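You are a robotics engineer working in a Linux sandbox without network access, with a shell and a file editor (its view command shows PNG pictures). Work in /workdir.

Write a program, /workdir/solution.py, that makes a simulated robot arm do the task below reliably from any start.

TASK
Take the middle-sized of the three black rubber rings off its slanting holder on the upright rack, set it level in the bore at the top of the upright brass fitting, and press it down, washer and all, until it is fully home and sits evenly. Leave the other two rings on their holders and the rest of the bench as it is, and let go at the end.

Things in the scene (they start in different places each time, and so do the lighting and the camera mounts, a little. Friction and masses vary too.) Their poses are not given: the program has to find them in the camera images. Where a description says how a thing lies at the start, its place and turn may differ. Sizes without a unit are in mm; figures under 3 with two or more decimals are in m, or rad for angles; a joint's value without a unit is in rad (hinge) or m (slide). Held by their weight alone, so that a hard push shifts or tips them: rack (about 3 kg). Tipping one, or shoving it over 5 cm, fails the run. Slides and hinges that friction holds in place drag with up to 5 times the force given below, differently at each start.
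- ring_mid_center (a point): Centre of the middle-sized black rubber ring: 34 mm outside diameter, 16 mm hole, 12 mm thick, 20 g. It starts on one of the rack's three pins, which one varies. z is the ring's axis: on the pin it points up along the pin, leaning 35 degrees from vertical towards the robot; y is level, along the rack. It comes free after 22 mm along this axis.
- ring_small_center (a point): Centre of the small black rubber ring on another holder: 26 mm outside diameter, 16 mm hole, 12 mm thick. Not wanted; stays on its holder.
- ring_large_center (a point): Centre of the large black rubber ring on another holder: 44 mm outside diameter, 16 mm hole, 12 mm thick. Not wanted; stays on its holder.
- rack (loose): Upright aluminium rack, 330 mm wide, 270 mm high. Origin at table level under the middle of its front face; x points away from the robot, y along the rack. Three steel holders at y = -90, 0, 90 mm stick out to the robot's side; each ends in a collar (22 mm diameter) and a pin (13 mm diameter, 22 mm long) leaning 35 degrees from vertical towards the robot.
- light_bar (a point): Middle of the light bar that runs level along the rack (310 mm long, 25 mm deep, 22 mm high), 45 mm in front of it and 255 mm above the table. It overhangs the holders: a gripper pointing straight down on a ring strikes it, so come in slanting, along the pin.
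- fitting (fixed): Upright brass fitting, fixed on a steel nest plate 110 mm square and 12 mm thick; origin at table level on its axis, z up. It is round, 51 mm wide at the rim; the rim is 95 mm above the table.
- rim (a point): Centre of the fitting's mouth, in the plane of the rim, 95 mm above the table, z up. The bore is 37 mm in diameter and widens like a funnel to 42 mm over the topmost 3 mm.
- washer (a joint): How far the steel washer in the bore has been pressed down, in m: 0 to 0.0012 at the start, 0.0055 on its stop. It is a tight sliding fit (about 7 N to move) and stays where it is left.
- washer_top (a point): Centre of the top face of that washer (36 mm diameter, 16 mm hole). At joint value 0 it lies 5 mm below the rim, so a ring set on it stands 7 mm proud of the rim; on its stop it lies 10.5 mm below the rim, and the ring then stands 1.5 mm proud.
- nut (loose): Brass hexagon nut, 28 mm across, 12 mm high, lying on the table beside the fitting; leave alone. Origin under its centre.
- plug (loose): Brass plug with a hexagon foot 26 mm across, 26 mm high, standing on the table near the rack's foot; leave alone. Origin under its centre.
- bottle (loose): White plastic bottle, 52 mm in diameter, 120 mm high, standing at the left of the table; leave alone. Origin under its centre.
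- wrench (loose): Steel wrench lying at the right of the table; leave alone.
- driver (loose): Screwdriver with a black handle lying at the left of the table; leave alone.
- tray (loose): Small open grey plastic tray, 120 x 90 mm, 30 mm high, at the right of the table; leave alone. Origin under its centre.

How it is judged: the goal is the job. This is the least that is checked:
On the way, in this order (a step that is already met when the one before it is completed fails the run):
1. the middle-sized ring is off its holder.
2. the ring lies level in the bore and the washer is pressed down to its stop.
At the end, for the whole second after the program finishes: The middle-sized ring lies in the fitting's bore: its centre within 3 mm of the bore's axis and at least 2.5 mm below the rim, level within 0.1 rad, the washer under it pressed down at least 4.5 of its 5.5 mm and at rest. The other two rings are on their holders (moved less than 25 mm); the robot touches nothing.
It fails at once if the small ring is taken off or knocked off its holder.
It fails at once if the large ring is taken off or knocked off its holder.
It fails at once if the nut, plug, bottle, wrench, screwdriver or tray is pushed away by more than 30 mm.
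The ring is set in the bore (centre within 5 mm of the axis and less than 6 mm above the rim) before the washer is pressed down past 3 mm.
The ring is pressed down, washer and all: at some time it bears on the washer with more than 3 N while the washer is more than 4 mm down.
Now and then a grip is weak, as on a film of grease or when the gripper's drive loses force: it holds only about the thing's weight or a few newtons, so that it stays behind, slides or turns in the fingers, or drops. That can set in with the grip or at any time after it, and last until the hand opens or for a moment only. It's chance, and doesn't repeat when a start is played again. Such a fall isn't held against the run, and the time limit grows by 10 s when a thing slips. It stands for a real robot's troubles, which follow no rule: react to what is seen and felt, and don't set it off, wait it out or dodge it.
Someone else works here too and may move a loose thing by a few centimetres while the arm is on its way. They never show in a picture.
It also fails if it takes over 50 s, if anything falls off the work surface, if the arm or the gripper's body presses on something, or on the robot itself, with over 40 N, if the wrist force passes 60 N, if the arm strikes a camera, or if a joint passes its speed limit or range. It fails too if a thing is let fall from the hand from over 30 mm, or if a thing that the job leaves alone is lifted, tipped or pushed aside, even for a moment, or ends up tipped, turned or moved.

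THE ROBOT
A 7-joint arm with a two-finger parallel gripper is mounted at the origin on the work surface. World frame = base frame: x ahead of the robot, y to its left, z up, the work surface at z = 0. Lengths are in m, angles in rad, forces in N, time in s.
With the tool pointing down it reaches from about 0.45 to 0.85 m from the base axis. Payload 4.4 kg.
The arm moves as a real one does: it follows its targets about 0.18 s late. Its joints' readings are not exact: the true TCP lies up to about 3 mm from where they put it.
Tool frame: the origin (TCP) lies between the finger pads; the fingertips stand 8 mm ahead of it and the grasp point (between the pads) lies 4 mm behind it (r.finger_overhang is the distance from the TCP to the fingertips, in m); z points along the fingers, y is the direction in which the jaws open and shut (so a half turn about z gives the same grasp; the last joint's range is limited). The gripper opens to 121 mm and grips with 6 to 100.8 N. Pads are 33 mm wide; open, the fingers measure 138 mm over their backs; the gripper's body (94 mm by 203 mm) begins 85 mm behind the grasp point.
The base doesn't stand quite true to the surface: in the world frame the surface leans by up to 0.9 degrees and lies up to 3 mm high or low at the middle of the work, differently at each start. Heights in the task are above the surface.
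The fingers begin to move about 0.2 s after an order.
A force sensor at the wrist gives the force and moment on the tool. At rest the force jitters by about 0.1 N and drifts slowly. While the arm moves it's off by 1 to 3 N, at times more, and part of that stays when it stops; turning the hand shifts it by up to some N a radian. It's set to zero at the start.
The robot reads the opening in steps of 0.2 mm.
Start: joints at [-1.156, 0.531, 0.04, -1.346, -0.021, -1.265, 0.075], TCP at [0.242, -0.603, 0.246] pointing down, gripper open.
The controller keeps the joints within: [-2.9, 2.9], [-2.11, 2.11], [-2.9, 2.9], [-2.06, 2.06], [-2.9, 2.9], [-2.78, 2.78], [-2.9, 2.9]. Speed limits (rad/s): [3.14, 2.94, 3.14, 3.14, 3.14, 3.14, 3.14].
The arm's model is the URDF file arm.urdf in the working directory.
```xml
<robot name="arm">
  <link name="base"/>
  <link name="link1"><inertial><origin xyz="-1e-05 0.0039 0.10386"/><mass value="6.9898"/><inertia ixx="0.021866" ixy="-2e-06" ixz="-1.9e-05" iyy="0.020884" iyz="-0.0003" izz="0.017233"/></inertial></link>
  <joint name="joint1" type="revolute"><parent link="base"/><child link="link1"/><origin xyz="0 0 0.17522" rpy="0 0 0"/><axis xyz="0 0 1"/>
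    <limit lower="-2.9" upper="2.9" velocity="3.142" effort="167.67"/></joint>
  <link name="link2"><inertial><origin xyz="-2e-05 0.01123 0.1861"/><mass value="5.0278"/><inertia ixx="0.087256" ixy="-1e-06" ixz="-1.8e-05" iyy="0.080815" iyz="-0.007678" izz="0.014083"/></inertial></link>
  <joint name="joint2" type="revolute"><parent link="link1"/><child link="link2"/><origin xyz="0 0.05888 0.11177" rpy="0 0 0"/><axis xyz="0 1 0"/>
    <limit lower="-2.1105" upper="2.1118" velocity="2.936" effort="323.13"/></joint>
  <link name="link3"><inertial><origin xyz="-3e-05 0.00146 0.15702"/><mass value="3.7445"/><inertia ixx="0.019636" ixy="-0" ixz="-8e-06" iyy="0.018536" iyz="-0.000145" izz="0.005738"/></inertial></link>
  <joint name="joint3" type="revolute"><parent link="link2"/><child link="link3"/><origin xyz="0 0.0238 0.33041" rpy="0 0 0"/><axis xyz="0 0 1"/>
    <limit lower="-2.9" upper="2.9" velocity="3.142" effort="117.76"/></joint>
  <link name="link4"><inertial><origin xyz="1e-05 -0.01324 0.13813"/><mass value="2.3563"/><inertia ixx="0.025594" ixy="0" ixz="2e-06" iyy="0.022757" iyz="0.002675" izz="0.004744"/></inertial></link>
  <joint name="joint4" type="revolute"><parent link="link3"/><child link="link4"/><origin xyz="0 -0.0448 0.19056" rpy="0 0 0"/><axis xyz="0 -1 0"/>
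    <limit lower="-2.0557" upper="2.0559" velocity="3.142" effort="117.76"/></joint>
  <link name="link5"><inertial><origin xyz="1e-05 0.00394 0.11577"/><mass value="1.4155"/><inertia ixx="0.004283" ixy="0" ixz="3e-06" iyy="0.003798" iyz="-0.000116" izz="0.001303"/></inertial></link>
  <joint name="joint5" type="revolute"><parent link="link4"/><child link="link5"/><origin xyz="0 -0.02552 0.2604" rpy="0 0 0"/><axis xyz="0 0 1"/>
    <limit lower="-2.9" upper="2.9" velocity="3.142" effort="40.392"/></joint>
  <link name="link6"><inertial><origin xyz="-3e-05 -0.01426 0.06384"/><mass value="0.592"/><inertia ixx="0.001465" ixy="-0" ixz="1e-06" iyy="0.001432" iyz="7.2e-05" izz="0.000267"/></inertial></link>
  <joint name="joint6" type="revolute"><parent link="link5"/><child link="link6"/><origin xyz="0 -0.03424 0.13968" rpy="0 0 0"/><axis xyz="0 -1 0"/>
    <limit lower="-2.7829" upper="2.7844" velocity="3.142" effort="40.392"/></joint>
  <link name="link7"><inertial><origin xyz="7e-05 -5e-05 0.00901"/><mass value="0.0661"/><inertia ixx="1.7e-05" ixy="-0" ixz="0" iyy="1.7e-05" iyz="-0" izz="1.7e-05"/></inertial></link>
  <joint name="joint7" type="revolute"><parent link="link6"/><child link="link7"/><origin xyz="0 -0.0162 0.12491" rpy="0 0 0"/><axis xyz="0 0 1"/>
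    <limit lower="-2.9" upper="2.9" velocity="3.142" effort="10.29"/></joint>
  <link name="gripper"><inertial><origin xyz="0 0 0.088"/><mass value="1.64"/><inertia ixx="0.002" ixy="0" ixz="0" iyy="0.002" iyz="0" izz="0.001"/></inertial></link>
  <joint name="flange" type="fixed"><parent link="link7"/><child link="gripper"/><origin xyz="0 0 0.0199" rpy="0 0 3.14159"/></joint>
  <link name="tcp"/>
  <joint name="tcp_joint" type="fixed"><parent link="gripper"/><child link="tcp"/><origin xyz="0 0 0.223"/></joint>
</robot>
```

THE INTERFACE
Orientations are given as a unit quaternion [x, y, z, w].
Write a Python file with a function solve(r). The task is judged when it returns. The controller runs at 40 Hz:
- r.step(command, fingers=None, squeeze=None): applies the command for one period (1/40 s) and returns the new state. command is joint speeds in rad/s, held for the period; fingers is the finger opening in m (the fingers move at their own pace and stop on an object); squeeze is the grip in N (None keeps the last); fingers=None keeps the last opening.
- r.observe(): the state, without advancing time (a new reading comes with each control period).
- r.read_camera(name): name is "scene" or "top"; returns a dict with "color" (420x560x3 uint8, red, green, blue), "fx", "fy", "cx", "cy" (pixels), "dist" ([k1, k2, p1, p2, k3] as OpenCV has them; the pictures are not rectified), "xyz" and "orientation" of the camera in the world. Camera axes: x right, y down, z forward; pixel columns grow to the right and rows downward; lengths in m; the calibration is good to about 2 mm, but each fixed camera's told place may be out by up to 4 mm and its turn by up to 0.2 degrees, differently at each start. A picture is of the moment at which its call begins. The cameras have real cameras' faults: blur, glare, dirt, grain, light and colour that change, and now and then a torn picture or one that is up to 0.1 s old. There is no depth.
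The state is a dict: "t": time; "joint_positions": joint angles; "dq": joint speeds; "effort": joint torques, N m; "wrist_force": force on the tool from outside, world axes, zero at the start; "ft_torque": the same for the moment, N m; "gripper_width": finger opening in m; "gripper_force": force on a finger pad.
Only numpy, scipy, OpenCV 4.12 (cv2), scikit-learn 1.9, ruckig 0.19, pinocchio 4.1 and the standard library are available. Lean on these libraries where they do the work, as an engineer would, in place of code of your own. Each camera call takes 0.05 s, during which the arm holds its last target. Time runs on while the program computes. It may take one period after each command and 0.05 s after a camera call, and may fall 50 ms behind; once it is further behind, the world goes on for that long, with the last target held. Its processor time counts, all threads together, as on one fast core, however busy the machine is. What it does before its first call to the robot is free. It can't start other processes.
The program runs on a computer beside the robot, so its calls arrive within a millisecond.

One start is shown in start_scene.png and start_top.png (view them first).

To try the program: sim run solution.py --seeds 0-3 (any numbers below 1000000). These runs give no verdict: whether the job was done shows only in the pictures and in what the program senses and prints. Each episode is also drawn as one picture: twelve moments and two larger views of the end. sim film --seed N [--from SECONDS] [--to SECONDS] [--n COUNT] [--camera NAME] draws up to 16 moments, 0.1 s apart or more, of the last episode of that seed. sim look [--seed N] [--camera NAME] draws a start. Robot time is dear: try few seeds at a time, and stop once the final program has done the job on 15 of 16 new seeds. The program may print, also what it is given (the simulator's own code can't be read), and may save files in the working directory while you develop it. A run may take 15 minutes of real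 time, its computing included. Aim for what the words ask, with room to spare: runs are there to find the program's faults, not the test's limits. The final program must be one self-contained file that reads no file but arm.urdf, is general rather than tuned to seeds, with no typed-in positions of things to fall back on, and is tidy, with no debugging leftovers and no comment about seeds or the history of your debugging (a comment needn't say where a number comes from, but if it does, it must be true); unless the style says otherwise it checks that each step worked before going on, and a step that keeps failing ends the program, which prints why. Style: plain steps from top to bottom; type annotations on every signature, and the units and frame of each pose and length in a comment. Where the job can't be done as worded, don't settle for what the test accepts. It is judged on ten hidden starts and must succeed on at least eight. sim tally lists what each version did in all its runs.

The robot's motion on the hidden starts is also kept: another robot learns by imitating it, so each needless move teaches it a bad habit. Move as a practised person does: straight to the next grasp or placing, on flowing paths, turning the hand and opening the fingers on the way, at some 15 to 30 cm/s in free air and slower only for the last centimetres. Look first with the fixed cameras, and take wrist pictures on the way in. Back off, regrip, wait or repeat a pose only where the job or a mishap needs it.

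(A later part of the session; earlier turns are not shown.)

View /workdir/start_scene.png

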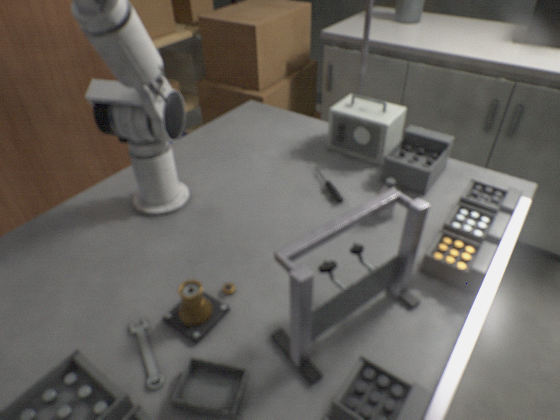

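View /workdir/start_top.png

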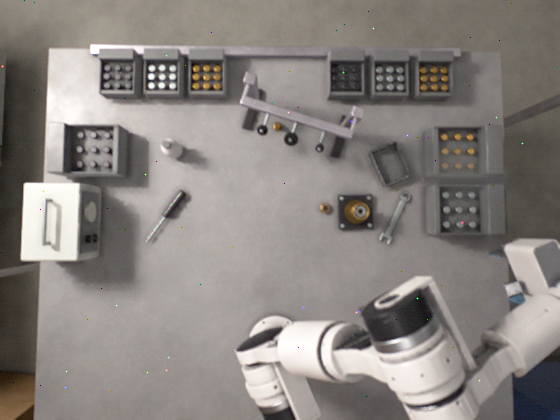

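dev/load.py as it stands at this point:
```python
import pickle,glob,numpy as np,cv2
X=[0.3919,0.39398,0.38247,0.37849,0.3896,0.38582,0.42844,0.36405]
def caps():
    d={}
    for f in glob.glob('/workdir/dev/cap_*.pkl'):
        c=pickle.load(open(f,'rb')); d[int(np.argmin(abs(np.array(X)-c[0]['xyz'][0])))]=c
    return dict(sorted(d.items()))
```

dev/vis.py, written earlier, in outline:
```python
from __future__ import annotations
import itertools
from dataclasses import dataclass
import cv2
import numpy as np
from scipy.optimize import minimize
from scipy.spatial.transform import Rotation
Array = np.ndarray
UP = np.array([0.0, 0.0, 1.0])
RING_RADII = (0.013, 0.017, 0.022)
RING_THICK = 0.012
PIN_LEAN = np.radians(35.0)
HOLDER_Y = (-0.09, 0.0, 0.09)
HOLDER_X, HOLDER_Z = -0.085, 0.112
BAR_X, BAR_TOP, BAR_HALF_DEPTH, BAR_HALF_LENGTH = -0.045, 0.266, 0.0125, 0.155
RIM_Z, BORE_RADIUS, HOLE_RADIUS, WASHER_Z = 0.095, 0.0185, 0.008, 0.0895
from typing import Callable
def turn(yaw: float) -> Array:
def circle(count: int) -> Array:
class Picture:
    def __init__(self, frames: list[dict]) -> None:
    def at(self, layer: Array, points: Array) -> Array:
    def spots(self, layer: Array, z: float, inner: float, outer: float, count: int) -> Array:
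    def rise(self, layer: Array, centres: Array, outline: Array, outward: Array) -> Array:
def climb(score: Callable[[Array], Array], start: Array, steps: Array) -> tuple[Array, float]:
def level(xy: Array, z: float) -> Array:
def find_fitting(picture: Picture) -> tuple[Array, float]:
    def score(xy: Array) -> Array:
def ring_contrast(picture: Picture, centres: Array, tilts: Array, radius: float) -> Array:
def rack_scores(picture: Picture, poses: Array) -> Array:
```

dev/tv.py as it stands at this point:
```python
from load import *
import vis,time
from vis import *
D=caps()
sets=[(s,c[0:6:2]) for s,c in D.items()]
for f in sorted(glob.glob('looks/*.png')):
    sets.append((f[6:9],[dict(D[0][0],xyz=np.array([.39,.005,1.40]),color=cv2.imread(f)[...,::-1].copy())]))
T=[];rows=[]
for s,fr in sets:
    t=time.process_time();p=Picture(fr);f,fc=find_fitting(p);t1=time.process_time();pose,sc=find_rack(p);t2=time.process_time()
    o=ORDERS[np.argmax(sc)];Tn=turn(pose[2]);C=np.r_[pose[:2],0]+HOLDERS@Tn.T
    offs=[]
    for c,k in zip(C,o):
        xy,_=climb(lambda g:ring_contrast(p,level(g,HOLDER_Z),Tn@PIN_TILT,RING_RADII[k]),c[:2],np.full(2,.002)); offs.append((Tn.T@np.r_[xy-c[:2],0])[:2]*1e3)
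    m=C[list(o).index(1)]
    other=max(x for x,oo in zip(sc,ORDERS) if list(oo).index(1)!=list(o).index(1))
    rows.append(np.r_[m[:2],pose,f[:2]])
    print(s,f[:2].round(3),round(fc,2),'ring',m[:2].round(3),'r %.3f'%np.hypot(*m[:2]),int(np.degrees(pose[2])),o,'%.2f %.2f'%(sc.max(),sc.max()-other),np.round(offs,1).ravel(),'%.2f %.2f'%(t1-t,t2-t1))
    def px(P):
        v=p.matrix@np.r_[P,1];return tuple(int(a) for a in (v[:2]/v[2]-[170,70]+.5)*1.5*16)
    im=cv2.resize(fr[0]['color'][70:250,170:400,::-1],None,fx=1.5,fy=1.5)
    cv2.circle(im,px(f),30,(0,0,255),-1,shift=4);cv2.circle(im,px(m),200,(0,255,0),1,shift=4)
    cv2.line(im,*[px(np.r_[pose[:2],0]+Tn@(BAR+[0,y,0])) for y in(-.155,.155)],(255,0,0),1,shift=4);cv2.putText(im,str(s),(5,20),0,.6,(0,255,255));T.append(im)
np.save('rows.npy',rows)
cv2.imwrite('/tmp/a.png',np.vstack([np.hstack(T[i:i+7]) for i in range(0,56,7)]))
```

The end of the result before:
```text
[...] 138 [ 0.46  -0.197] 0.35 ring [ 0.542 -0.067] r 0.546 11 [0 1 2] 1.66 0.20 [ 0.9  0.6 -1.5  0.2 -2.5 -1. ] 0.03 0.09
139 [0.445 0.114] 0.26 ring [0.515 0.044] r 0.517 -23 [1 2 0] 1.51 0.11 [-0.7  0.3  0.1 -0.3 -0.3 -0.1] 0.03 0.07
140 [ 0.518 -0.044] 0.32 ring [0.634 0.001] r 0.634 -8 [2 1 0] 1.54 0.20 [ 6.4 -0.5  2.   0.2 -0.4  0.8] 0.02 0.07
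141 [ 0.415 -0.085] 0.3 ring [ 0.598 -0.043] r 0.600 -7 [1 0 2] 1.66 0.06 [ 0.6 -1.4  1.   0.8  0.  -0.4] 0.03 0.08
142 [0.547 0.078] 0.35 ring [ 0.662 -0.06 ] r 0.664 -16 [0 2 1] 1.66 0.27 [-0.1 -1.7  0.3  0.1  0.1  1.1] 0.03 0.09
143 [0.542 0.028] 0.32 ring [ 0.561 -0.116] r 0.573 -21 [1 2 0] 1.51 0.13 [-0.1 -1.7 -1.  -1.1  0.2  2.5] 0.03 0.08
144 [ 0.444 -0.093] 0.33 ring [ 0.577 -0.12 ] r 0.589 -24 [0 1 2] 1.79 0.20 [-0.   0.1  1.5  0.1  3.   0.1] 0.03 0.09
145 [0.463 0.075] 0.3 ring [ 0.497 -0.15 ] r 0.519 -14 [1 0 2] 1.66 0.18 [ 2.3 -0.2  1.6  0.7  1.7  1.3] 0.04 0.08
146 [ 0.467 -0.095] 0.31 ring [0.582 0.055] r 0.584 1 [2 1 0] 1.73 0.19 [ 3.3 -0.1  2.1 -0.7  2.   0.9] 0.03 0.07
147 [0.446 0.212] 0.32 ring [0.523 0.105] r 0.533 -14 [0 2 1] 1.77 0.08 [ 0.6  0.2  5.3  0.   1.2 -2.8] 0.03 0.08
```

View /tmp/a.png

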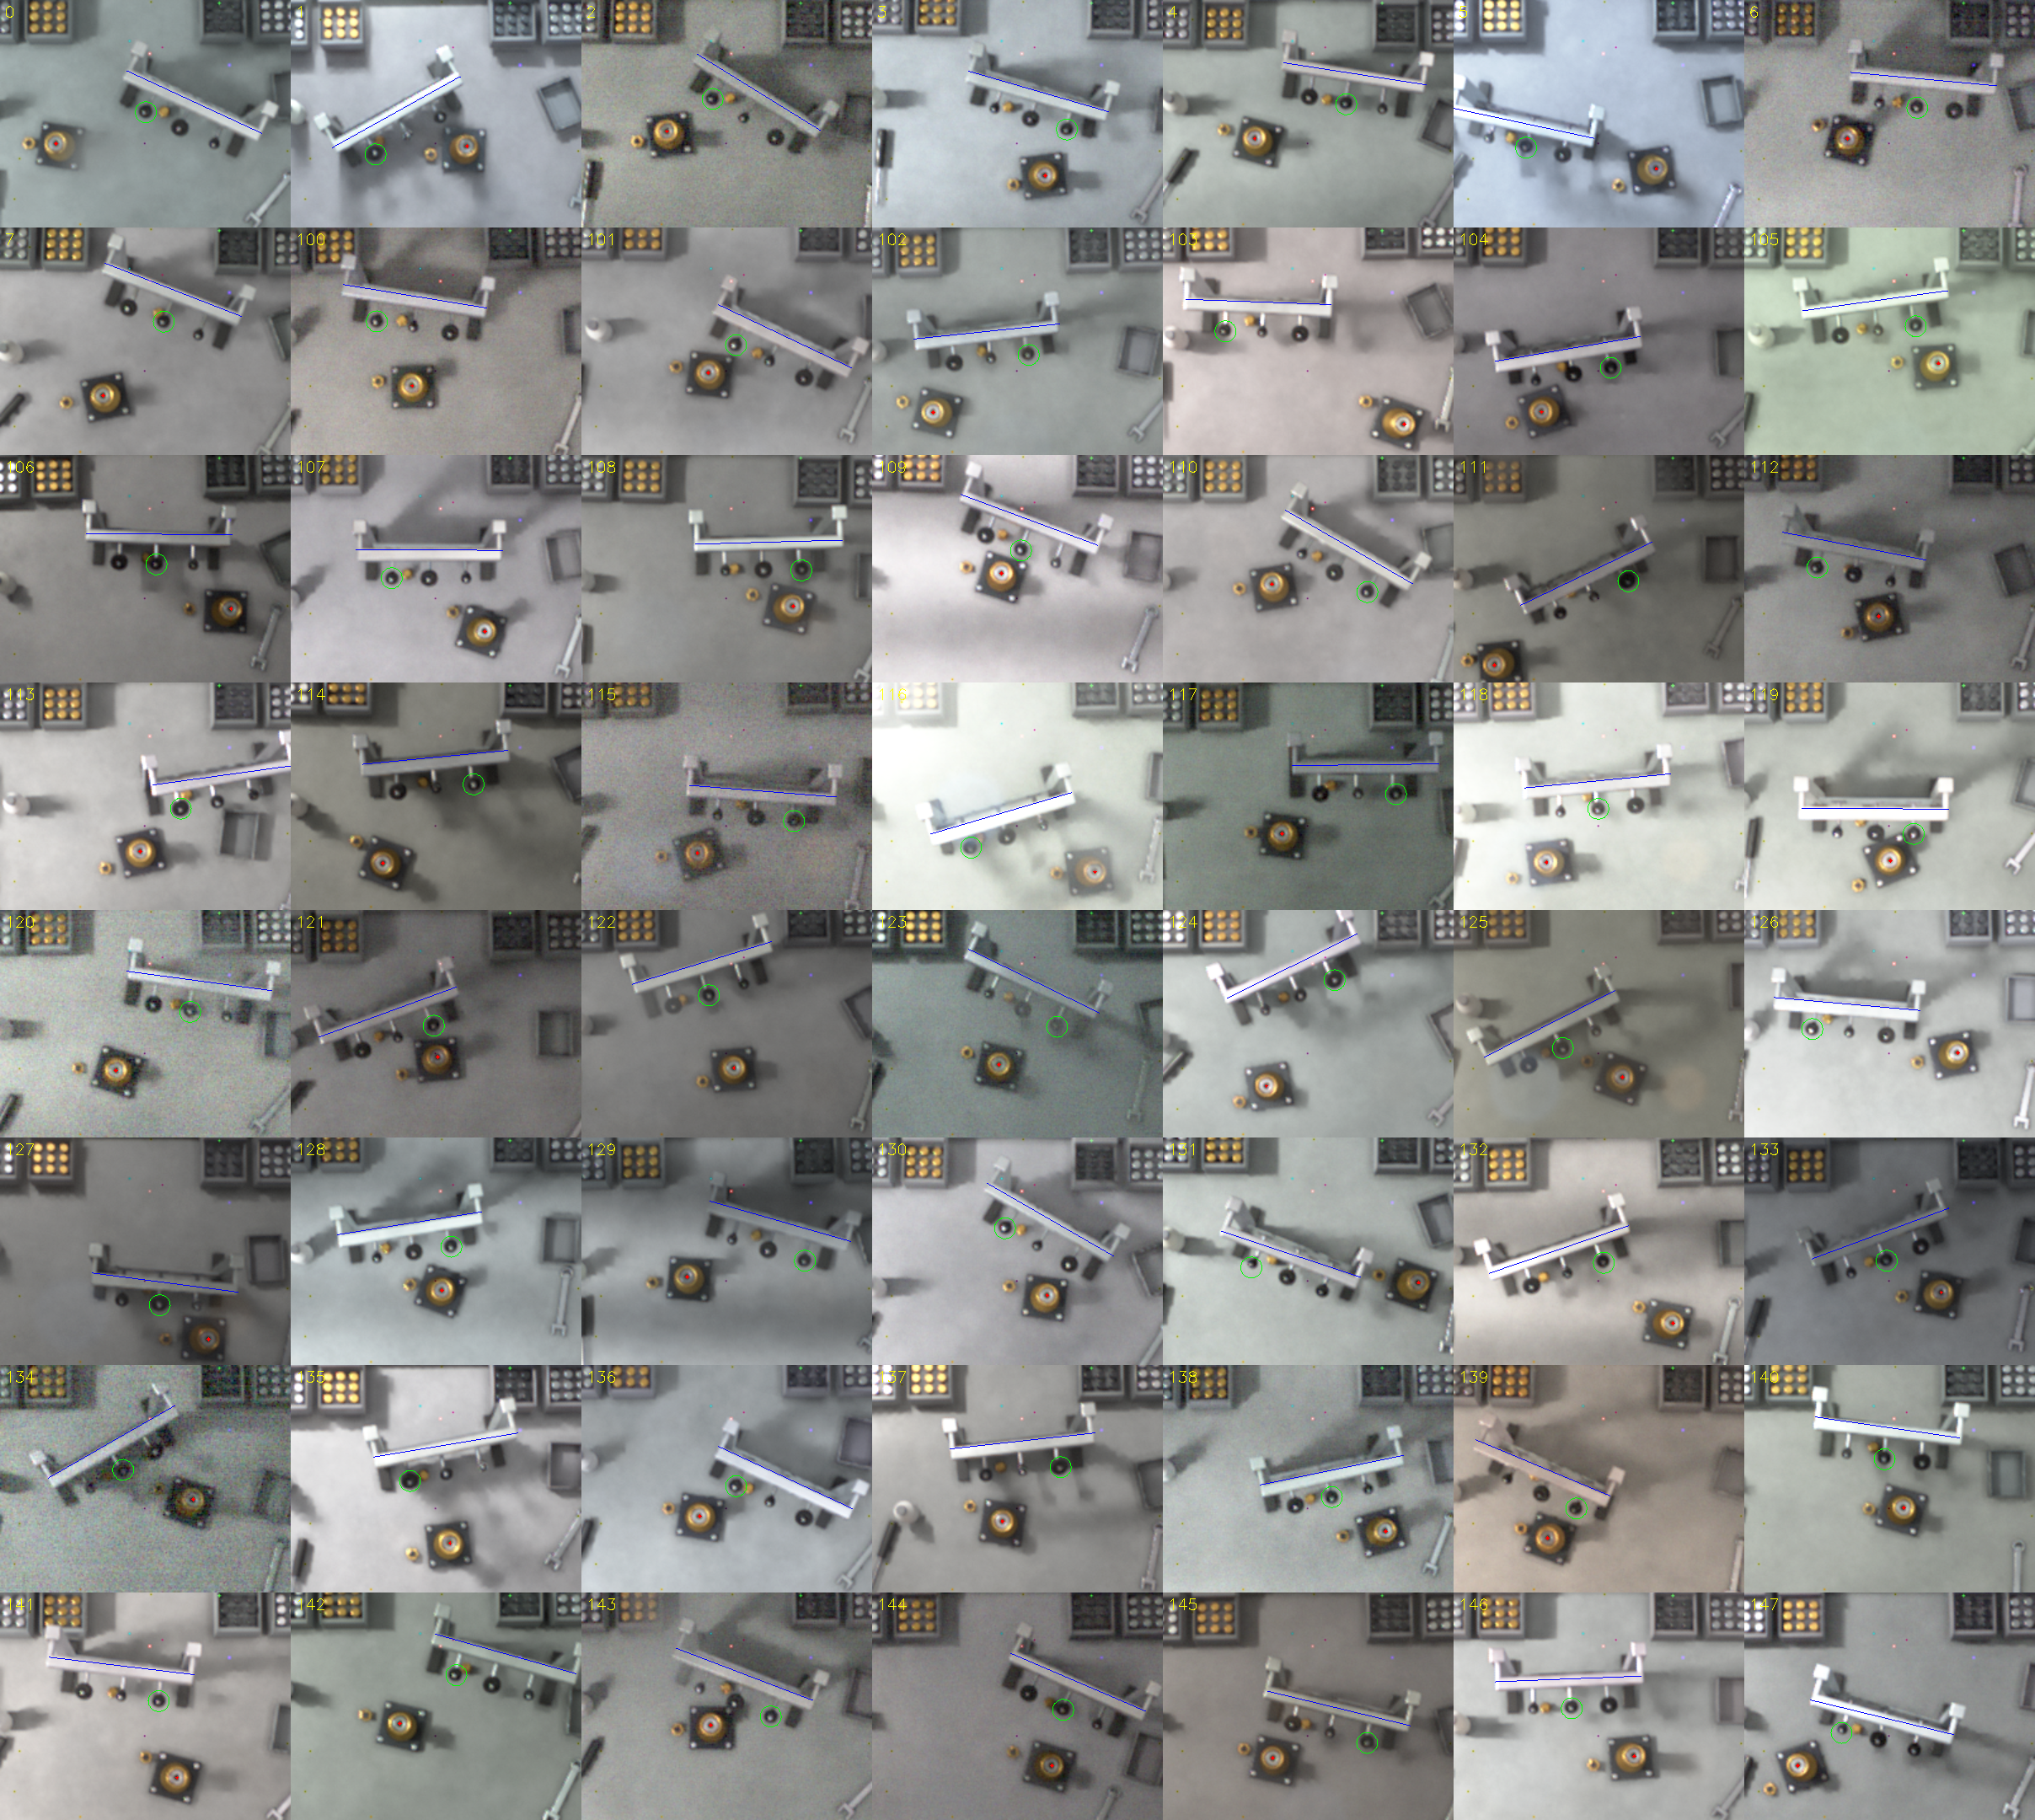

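```bash
cd /workdir/dev; cat > tv2.py <<'E'
from load import *
import vis,time
from vis import *
D=caps()
sets=[(s,c[0:6:2]) for s,c in D.items()]
for f in sorted(glob.glob('looks/*.png')):
    sets.append((f[6:9],[dict(D[0][0],xyz=np.array([.39,.005,1.40]),color=cv2.imread(f)[...,::-1].copy())]))
T=[];DX=[]
for s,fr in sets:
    p=Picture(fr);pose,sc=find_rack(p)
    Tn=turn(pose[2]);C=np.r_[pose[:2],0]+HOLDERS@Tn.T;tl=Tn@PIN_TILT
    side = np.repeat([[-1.0, 0, 0], [1.0, 0, 0]], 30, axis=0)
    edges = BAR + BAR_HALF_DEPTH * side + np.outer(np.tile(np.linspace(-0.13, 0.13, 30), 2), [0, 1, 0])
    def bs(g):
        tt=Rotation.from_euler('z',pose[2]+g[:,1:]).as_matrix()
        return -p.rise(p.grey,np.r_[pose[:2],0]+g[:,:1]*Tn[:,0],edges@tt.swapaxes(1,2),side@tt.swapaxes(1,2)).mean(1)
    b,_=climb(bs,np.zeros(2),np.array([.002,.01]))
    rad=np.arange(.010,.027,.0005);out=[];offs=[];con=[]
    for c in C:
        def sc(g):
            ways=circle(24)@tl.T;cen=level(g,HOLDER_Z)
            fac=ways@(p.eye-c)
            ol=g[:,2,None,None]*ways-np.tanh(10*fac)[:,None]*.006*tl[:,2]
            r=p.rise(p.grey,cen,ol,ways)
            return np.sort(r,1)[:,3:-5].mean(1)
        g,v=max([climb(sc,np.r_[c[:2],r0],np.array([.001,.001,.001])) for r0 in RING_RADII],key=lambda x:x[1])
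        out.append(g[2]*1e3);offs.append((Tn.T@np.r_[g[:2]-c[:2],0])[:2]*1e3);con.append(v)
    dx=np.median(np.array(offs)[:,0])-b[0]*1e3;DX.append(dx)
    print(s,np.round(out,1),np.round(con,2),np.round(np.array(offs)-[b[0]*1e3,0],1).T.ravel(),'dx %.1f dyaw %.1f'%(dx,np.degrees(b[1])))
    pts=np.r_[pose[:2],0]+np.stack(np.broadcast_arrays(np.linspace(-.05,-.12,70)[:,None],np.linspace(.125,-.125,250)[None],HOLDER_Z),-1)@Tn.T
    im=(np.clip(p.at(p.grey,pts)*170,0,255)).astype('u1');im=cv2.resize(im,None,fx=1.6,fy=1.6);cv2.putText(im,str(s),(0,105),0,.5,255);T.append(im)
print(np.median(DX),np.std(DX))
cv2.imwrite('/tmp/a.png',np.vstack([np.hstack(T[i:i+4]) for i in range(0,56,4)]))
E
python tv2.py
```

View /tmp/a.png

```text
0 [12.1 19.4 14.5] [0.35 0.38 0.4 ] [ 7.8  7.3  7.7  0.6 -0.3 -0. ] dx 7.7 dyaw 0.0
1 [14.2 15.5 17.9] [0.18 0.02 0.18] [3.3 0.1 3.7 0.5 5.3 1.2] dx 3.3 dyaw 0.2
2 [19.8 12.  14.8] [0.42 0.39 0.46] [ 7.   5.9  5.5 -0.1  0.2  0.2] dx 5.9 dyaw 0.5
3 [14.3 19.4 11.6] [0.46 0.48 0.47] [ 7.   6.8  6.2 -0.6 -0.8 -0.8] dx 6.8 dyaw -2.3
4 [12.1 14.8 19.1] [0.33 0.42 0.49] [ 5.4  6.1  7.7  1.   0.1 -0.1] dx 6.1 dyaw -0.6
5 [19.6 14.8 11.6] [0.28 0.22 0.28] [ 6.7  6.5  7.2 -0.3 -0.5 -1.1] dx 6.7 dyaw -0.3
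6 [19.6 15.1 12.4] [0.43 0.48 0.35] [ 5.6  6.4  7.5  0.   0.4 -0.1] dx 6.4 dyaw -0.6
7 [12.2 14.4 19.5] [0.35 0.4  0.43] [ 9.   8.9  8.5  0.3 -0.3 -0.4] dx 8.9 dyaw 0.2
100 [19.8 12.8 14.6] [0.49 0.33 0.47] [10.3  9.3  9.   0.2  0.3 -0.6] dx 9.3 dyaw 0.2
101 [20.  12.9 15.6] [0.35 0.26 0.37] [-1.2 -0.6 -0.4 -1.9 -0.4  1.2] dx -0.6 dyaw -0.3
102 [14.6 12.7 19.1] [0.34 0.24 0.36] [10.4  9.2  6.2  0.7 -0.1 -1.8] dx 9.2 dyaw 0.2
103 [19.7 12.  14.1] [0.4  0.4  0.36] [ 8.3  9.9 10.6 -0.7  0.5 -0.4] dx 9.9 dyaw 0.9
104 [14.8 19.  11.9] [0.36 0.44 0.39] [ 8.2  8.   9.3 -0.7 -0.6  0.2] dx 8.2 dyaw -1.5
105 [15.  12.7 19.7] [0.3  0.18 0.39] [ 6.3  6.3  6.  -1.4 -0.3  0.6] dx 6.3 dyaw 0.3
106 [11.6 14.1 19.1] [0.43 0.34 0.56] [ 7.4  8.6 12.2  0.5 -0.8 -1.7] dx 8.6 dyaw -0.8
107 [12.  19.2 14.6] [0.42 0.51 0.52] [ 9.2  8.2  7.8  0.5 -0.8 -1.8] dx 8.2 dyaw -1.5
108 [15.2 20.1 11.8] [0.25 0.37 0.37] [ 6.7  6.8  6.5 -1.8  0.3  0.7] dx 6.7 dyaw -0.0
109 [12.6 15.  19.5] [0.33 0.37 0.47] [ 5.7  7.   8.8 -0.2 -0.4  0.5] dx 7.0 dyaw -1.1
110 [14.6 20.2 12.1] [0.37 0.36 0.3 ] [ 8.1  8.1  7.1 -0.5 -0.4  0.5] dx 8.1 dyaw 0.6
111 [18.8 11.2 14.2] [0.34 0.27 0.51] [ 9.7  9.4 10.2  2.1 -1.1 -0.5] dx 9.7 dyaw -1.5
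112 [12.2 18.9 14.9] [0.37 0.46 0.49] [-1.  -1.6 -1.8 -0.9 -0.7  0.2] dx -1.6 dyaw -0.7
113 [ 9.8 14.8 19.3] [0.26 0.36 0.48] [ 9.4  7.2  4.4  2.4  0.1 -0.5] dx 7.2 dyaw 2.3
114 [15.1 13.1 19.5] [0.24 0.16 0.46] [-3.2 -2.7 -3.9 -1.7 -0.6  1.2] dx -3.2 dyaw -0.1
115 [14.8 20.4 11.6] [0.26 0.31 0.34] [10.   8.8  7.2 -0.9  0.4  1.4] dx 8.8 dyaw 0.2
116 [10.2 19.9 14.9] [0.11 0.18 0.18] [ 7.1  8.   7.5 -0.7  0.3  2.6] dx 7.5 dyaw -2.0
117 [14.6 12.3 19.6] [0.35 0.28 0.49] [ 5.6  6.1  6.9 -0.  -0.2  0.6] dx 6.1 dyaw -1.2
118 [19.6 14.6 11.9] [0.35 0.35 0.37] [-5.1 -4.7 -3.4 -0.6 -0.3 -0.3] dx -4.7 dyaw -0.5
119 [15.4 19.8 12.9] [0.26 0.34 0.36] [-8.1 -8.  -7.9 -2.2 -0.9  0.8] dx -8.0 dyaw -0.1
120 [12.7 14.4 18.7] [0.23 0.26 0.45] [ 6.5  8.2 11.5  1.2 -0.7 -1.8] dx 8.2 dyaw -1.4
121 [14.4 11.8 19.1] [0.41 0.37 0.5 ] [ 7.1  7.6  8.4 -0.1  0.2 -1.1] dx 7.6 dyaw 0.0
122 [11.7 14.5 19.5] [0.28 0.36 0.26] [ 8.7  8.4  8.9  0.2 -0.4 -1.6] dx 8.7 dyaw -0.9
123 [14.8 20.  11.8] [0.13 0.19 0.32] [10.4  8.2  6.9  1.9  0.3  0.2] dx 8.2 dyaw 1.4
124 [19.  14.8 10.4] [0.3  0.25 0.28] [ 3.5  7.8 10.4  0.5 -0.2  2. ] dx 7.8 dyaw -2.3
125 [12.8 15.6 19.6] [0.21 0.15 0.28] [-5.3 -5.6 -4.4 -0.3 -0.4  0.5] dx -5.3 dyaw -0.2
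126 [19.5 12.2 14.9] [0.41 0.36 0.44] [-1.3 -1.2 -1.4  0.2 -0.3 -0.8] dx -1.3 dyaw -0.1
127 [11.6 19.4 14.8] [0.04 0.22 0.3 ] [ 8.3  7.4  3.1  2.2 -0.1  0.2] dx 7.4 dyaw 2.5
128 [14.6 19.3 11.8] [0.53 0.55 0.48] [ 2.6  2.6  2.3  0.7  0.  -0.3] dx 2.6 dyaw -0.7
129 [14.4 19.5 12.1] [0.46 0.48 0.4 ] [ 8.7  9.   8.8  0.   0.3 -0.2] dx 8.8 dyaw -0.3
130 [19.4 11.9 14.8] [0.43 0.4  0.45] [ 8.2  6.6  6.6  1.8  0.4 -0.5] dx 6.6 dyaw 0.5
131 [14.2 19.3 11.6] [0.49 0.54 0.27] [ 6.2 10.5 11.2  0.2 -0.7 -2.7] dx 10.5 dyaw -2.5
132 [14.2 11.1 19.5] [0.47 0.32 0.54] [ 6.3  6.   6.2 -0.1 -0.  -0.6] dx 6.2 dyaw -0.0
133 [19.2 14.1 11.9] [0.38 0.38 0.41] [ 6.9  6.1  5.7  1.2 -0.2 -0.8] dx 6.1 dyaw 0.4
134 [19.1 14.6 11.2] [0.27 0.19 0.3 ] [-4.  -3.6 -3.8  1.3  1.1  0.8] dx -3.8 dyaw 0.5
135 [ 8.7 14.1 19.2] [0.04 0.23 0.32] [7.1 6.2 4.1 0.2 0.  0. ] dx 6.2 dyaw 2.2
136 [19.3 12.3 15.1] [0.45 0.38 0.36] [ 0.  -0.2  0.1 -0.4 -0.6  0.4] dx 0.0 dyaw -0.3
137 [18.  13.3 14.3] [0.29 0.14 0.32] [-4.9 -2.1 -3.8  3.4  2.  -0.1] dx -3.8 dyaw 0.0
138 [11.1 14.7 18.9] [0.4  0.5  0.52] [-3.5 -4.5 -5.7 -0.5 -0.4 -1.2] dx -4.5 dyaw 0.8
139 [14.6 19.2 11. ] [0.43 0.45 0.31] [-6.3 -5.3 -3.9  0.6 -0.4 -2. ] dx -5.3 dyaw -1.3
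140 [18.8 15.1 11.8] [0.31 0.35 0.35] [13.  10.4  7.8 -1.9 -0.1  1.1] dx 10.4 dyaw 1.4
141 [15.1 12.7 19.2] [0.43 0.28 0.46] [ 8.4  8.8  8.5 -1.   0.4 -0.7] dx 8.5 dyaw -0.1
142 [12.4 19.9 14.9] [0.28 0.4  0.47] [ 9.   9.3  9.2 -1.5 -0.3  2.1] dx 9.2 dyaw 0.9
143 [15.1 20.2 13.1] [0.48 0.26 0.28] [ 0.2  2.   1.4 -1.8 -0.4  1.7] dx 1.4 dyaw -0.9
144 [11.9 14.5 19.4] [0.34 0.38 0.5 ] [ 6.   7.8  9.7 -0.1 -0.7  0.1] dx 7.8 dyaw -1.3
145 [15.1 12.5 19.5] [0.29 0.24 0.37] [ 4.   4.2  4.5 -1.   0.3  0.3] dx 4.2 dyaw -0.1
146 [19.5 14.7 11.8] [0.41 0.46 0.43] [ 7.6  6.7  6.3  0.1 -0.   0.9] dx 6.7 dyaw 0.3
147 [14.4 18.9 12.1] [0.38 0.48 0.28] [ 4.6  8.1  8.2  0.3 -1.2 -1.6] dx 8.1 dyaw -2.2
6.775981942393353 4.871976935017604
```

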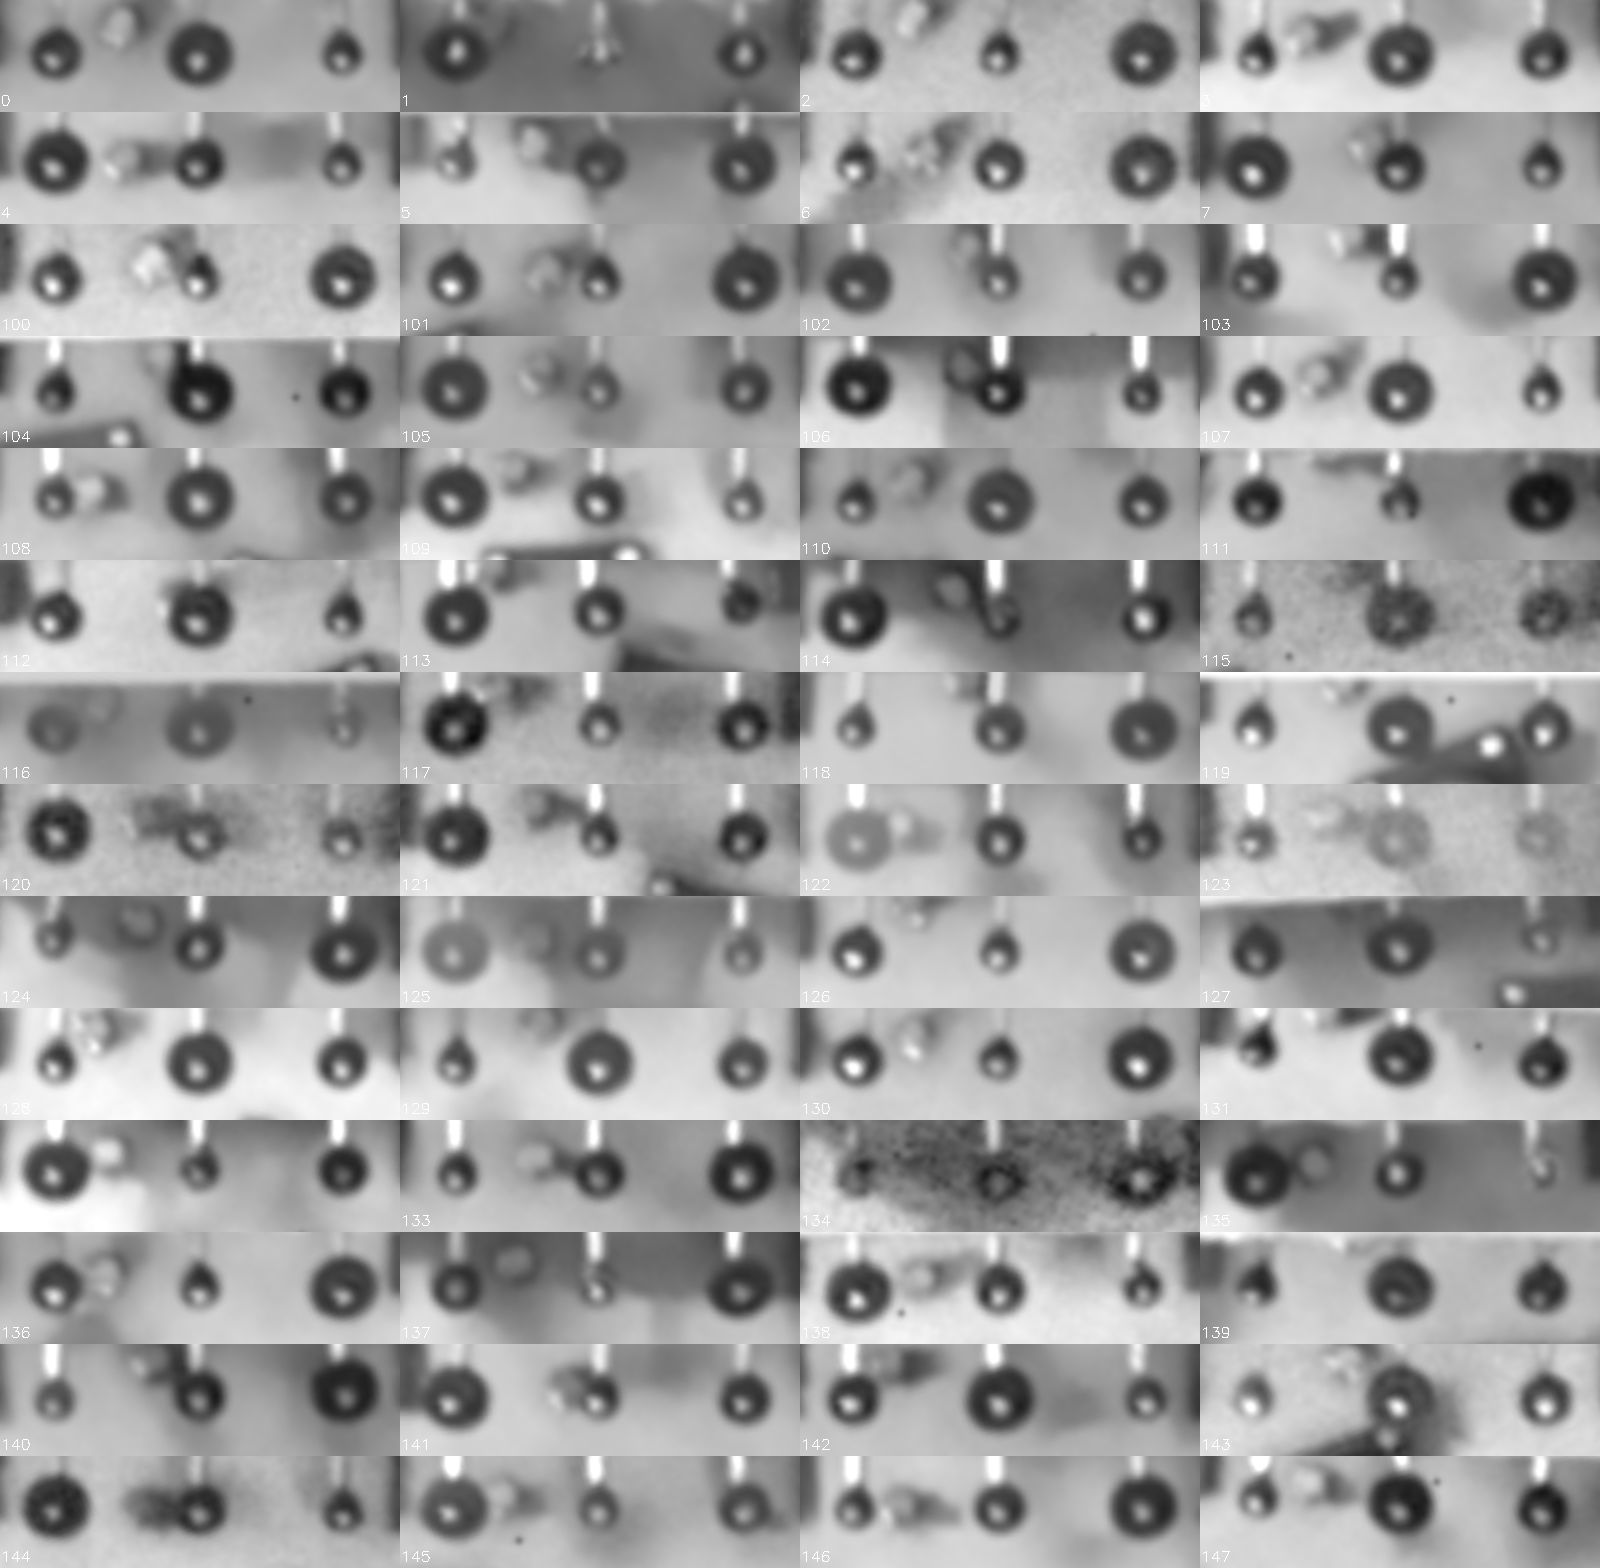

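```bash
cd /workdir/dev; sed -i 's/^RING_RADII = .*/RING_RADII = (0.0118, 0.0145, 0.0192)/; s/^BAR_WEIGHT=.*/BAR_WEIGHT=0.0/' vis.py; cat > tv3.py <<'E'
from load import *
from vis import *
D=caps()
sets=[(s,c[0:6:2]) for s,c in D.items()]
for f in sorted(glob.glob('looks/*.png')):
    sets.append((f[6:9],[dict(D[0][0],xyz=np.array([.39,.005,1.40]),color=cv2.imread(f)[...,::-1].copy())]))
T=[]
for s,fr in sets:
    p=Picture(fr);pose,sc=find_rack(p)
    Tn=turn(pose[2]);o=ORDERS[np.argmax(sc)]
    other=max(x for x,oo in zip(sc,ORDERS) if list(oo).index(1)!=list(o).index(1))
    pts=np.r_[pose[:2],0]+np.stack(np.broadcast_arrays(np.linspace(.06,-.15,210)[:,None],np.linspace(.19,-.19,380)[None],BAR_TOP),-1)@Tn.T
    im=cv2.cvtColor((np.clip(p.at(p.grey,pts)*150,0,255)).astype('u1'),cv2.COLOR_GRAY2BGR)
    for x in (-.0325,-.0575): im[int((.06-x)*1e3),::6]=(0,0,255)
    cv2.putText(im,f'{s} {o[::-1]} {sc.max()-other:.2f}',(0,205),0,.6,(0,255,255));T.append(im)
cv2.imwrite('/tmp/a.png',np.vstack([np.hstack(T[i:i+5]) for i in range(0,40,5)]))
E
python tv3.py
```

View /tmp/a.png

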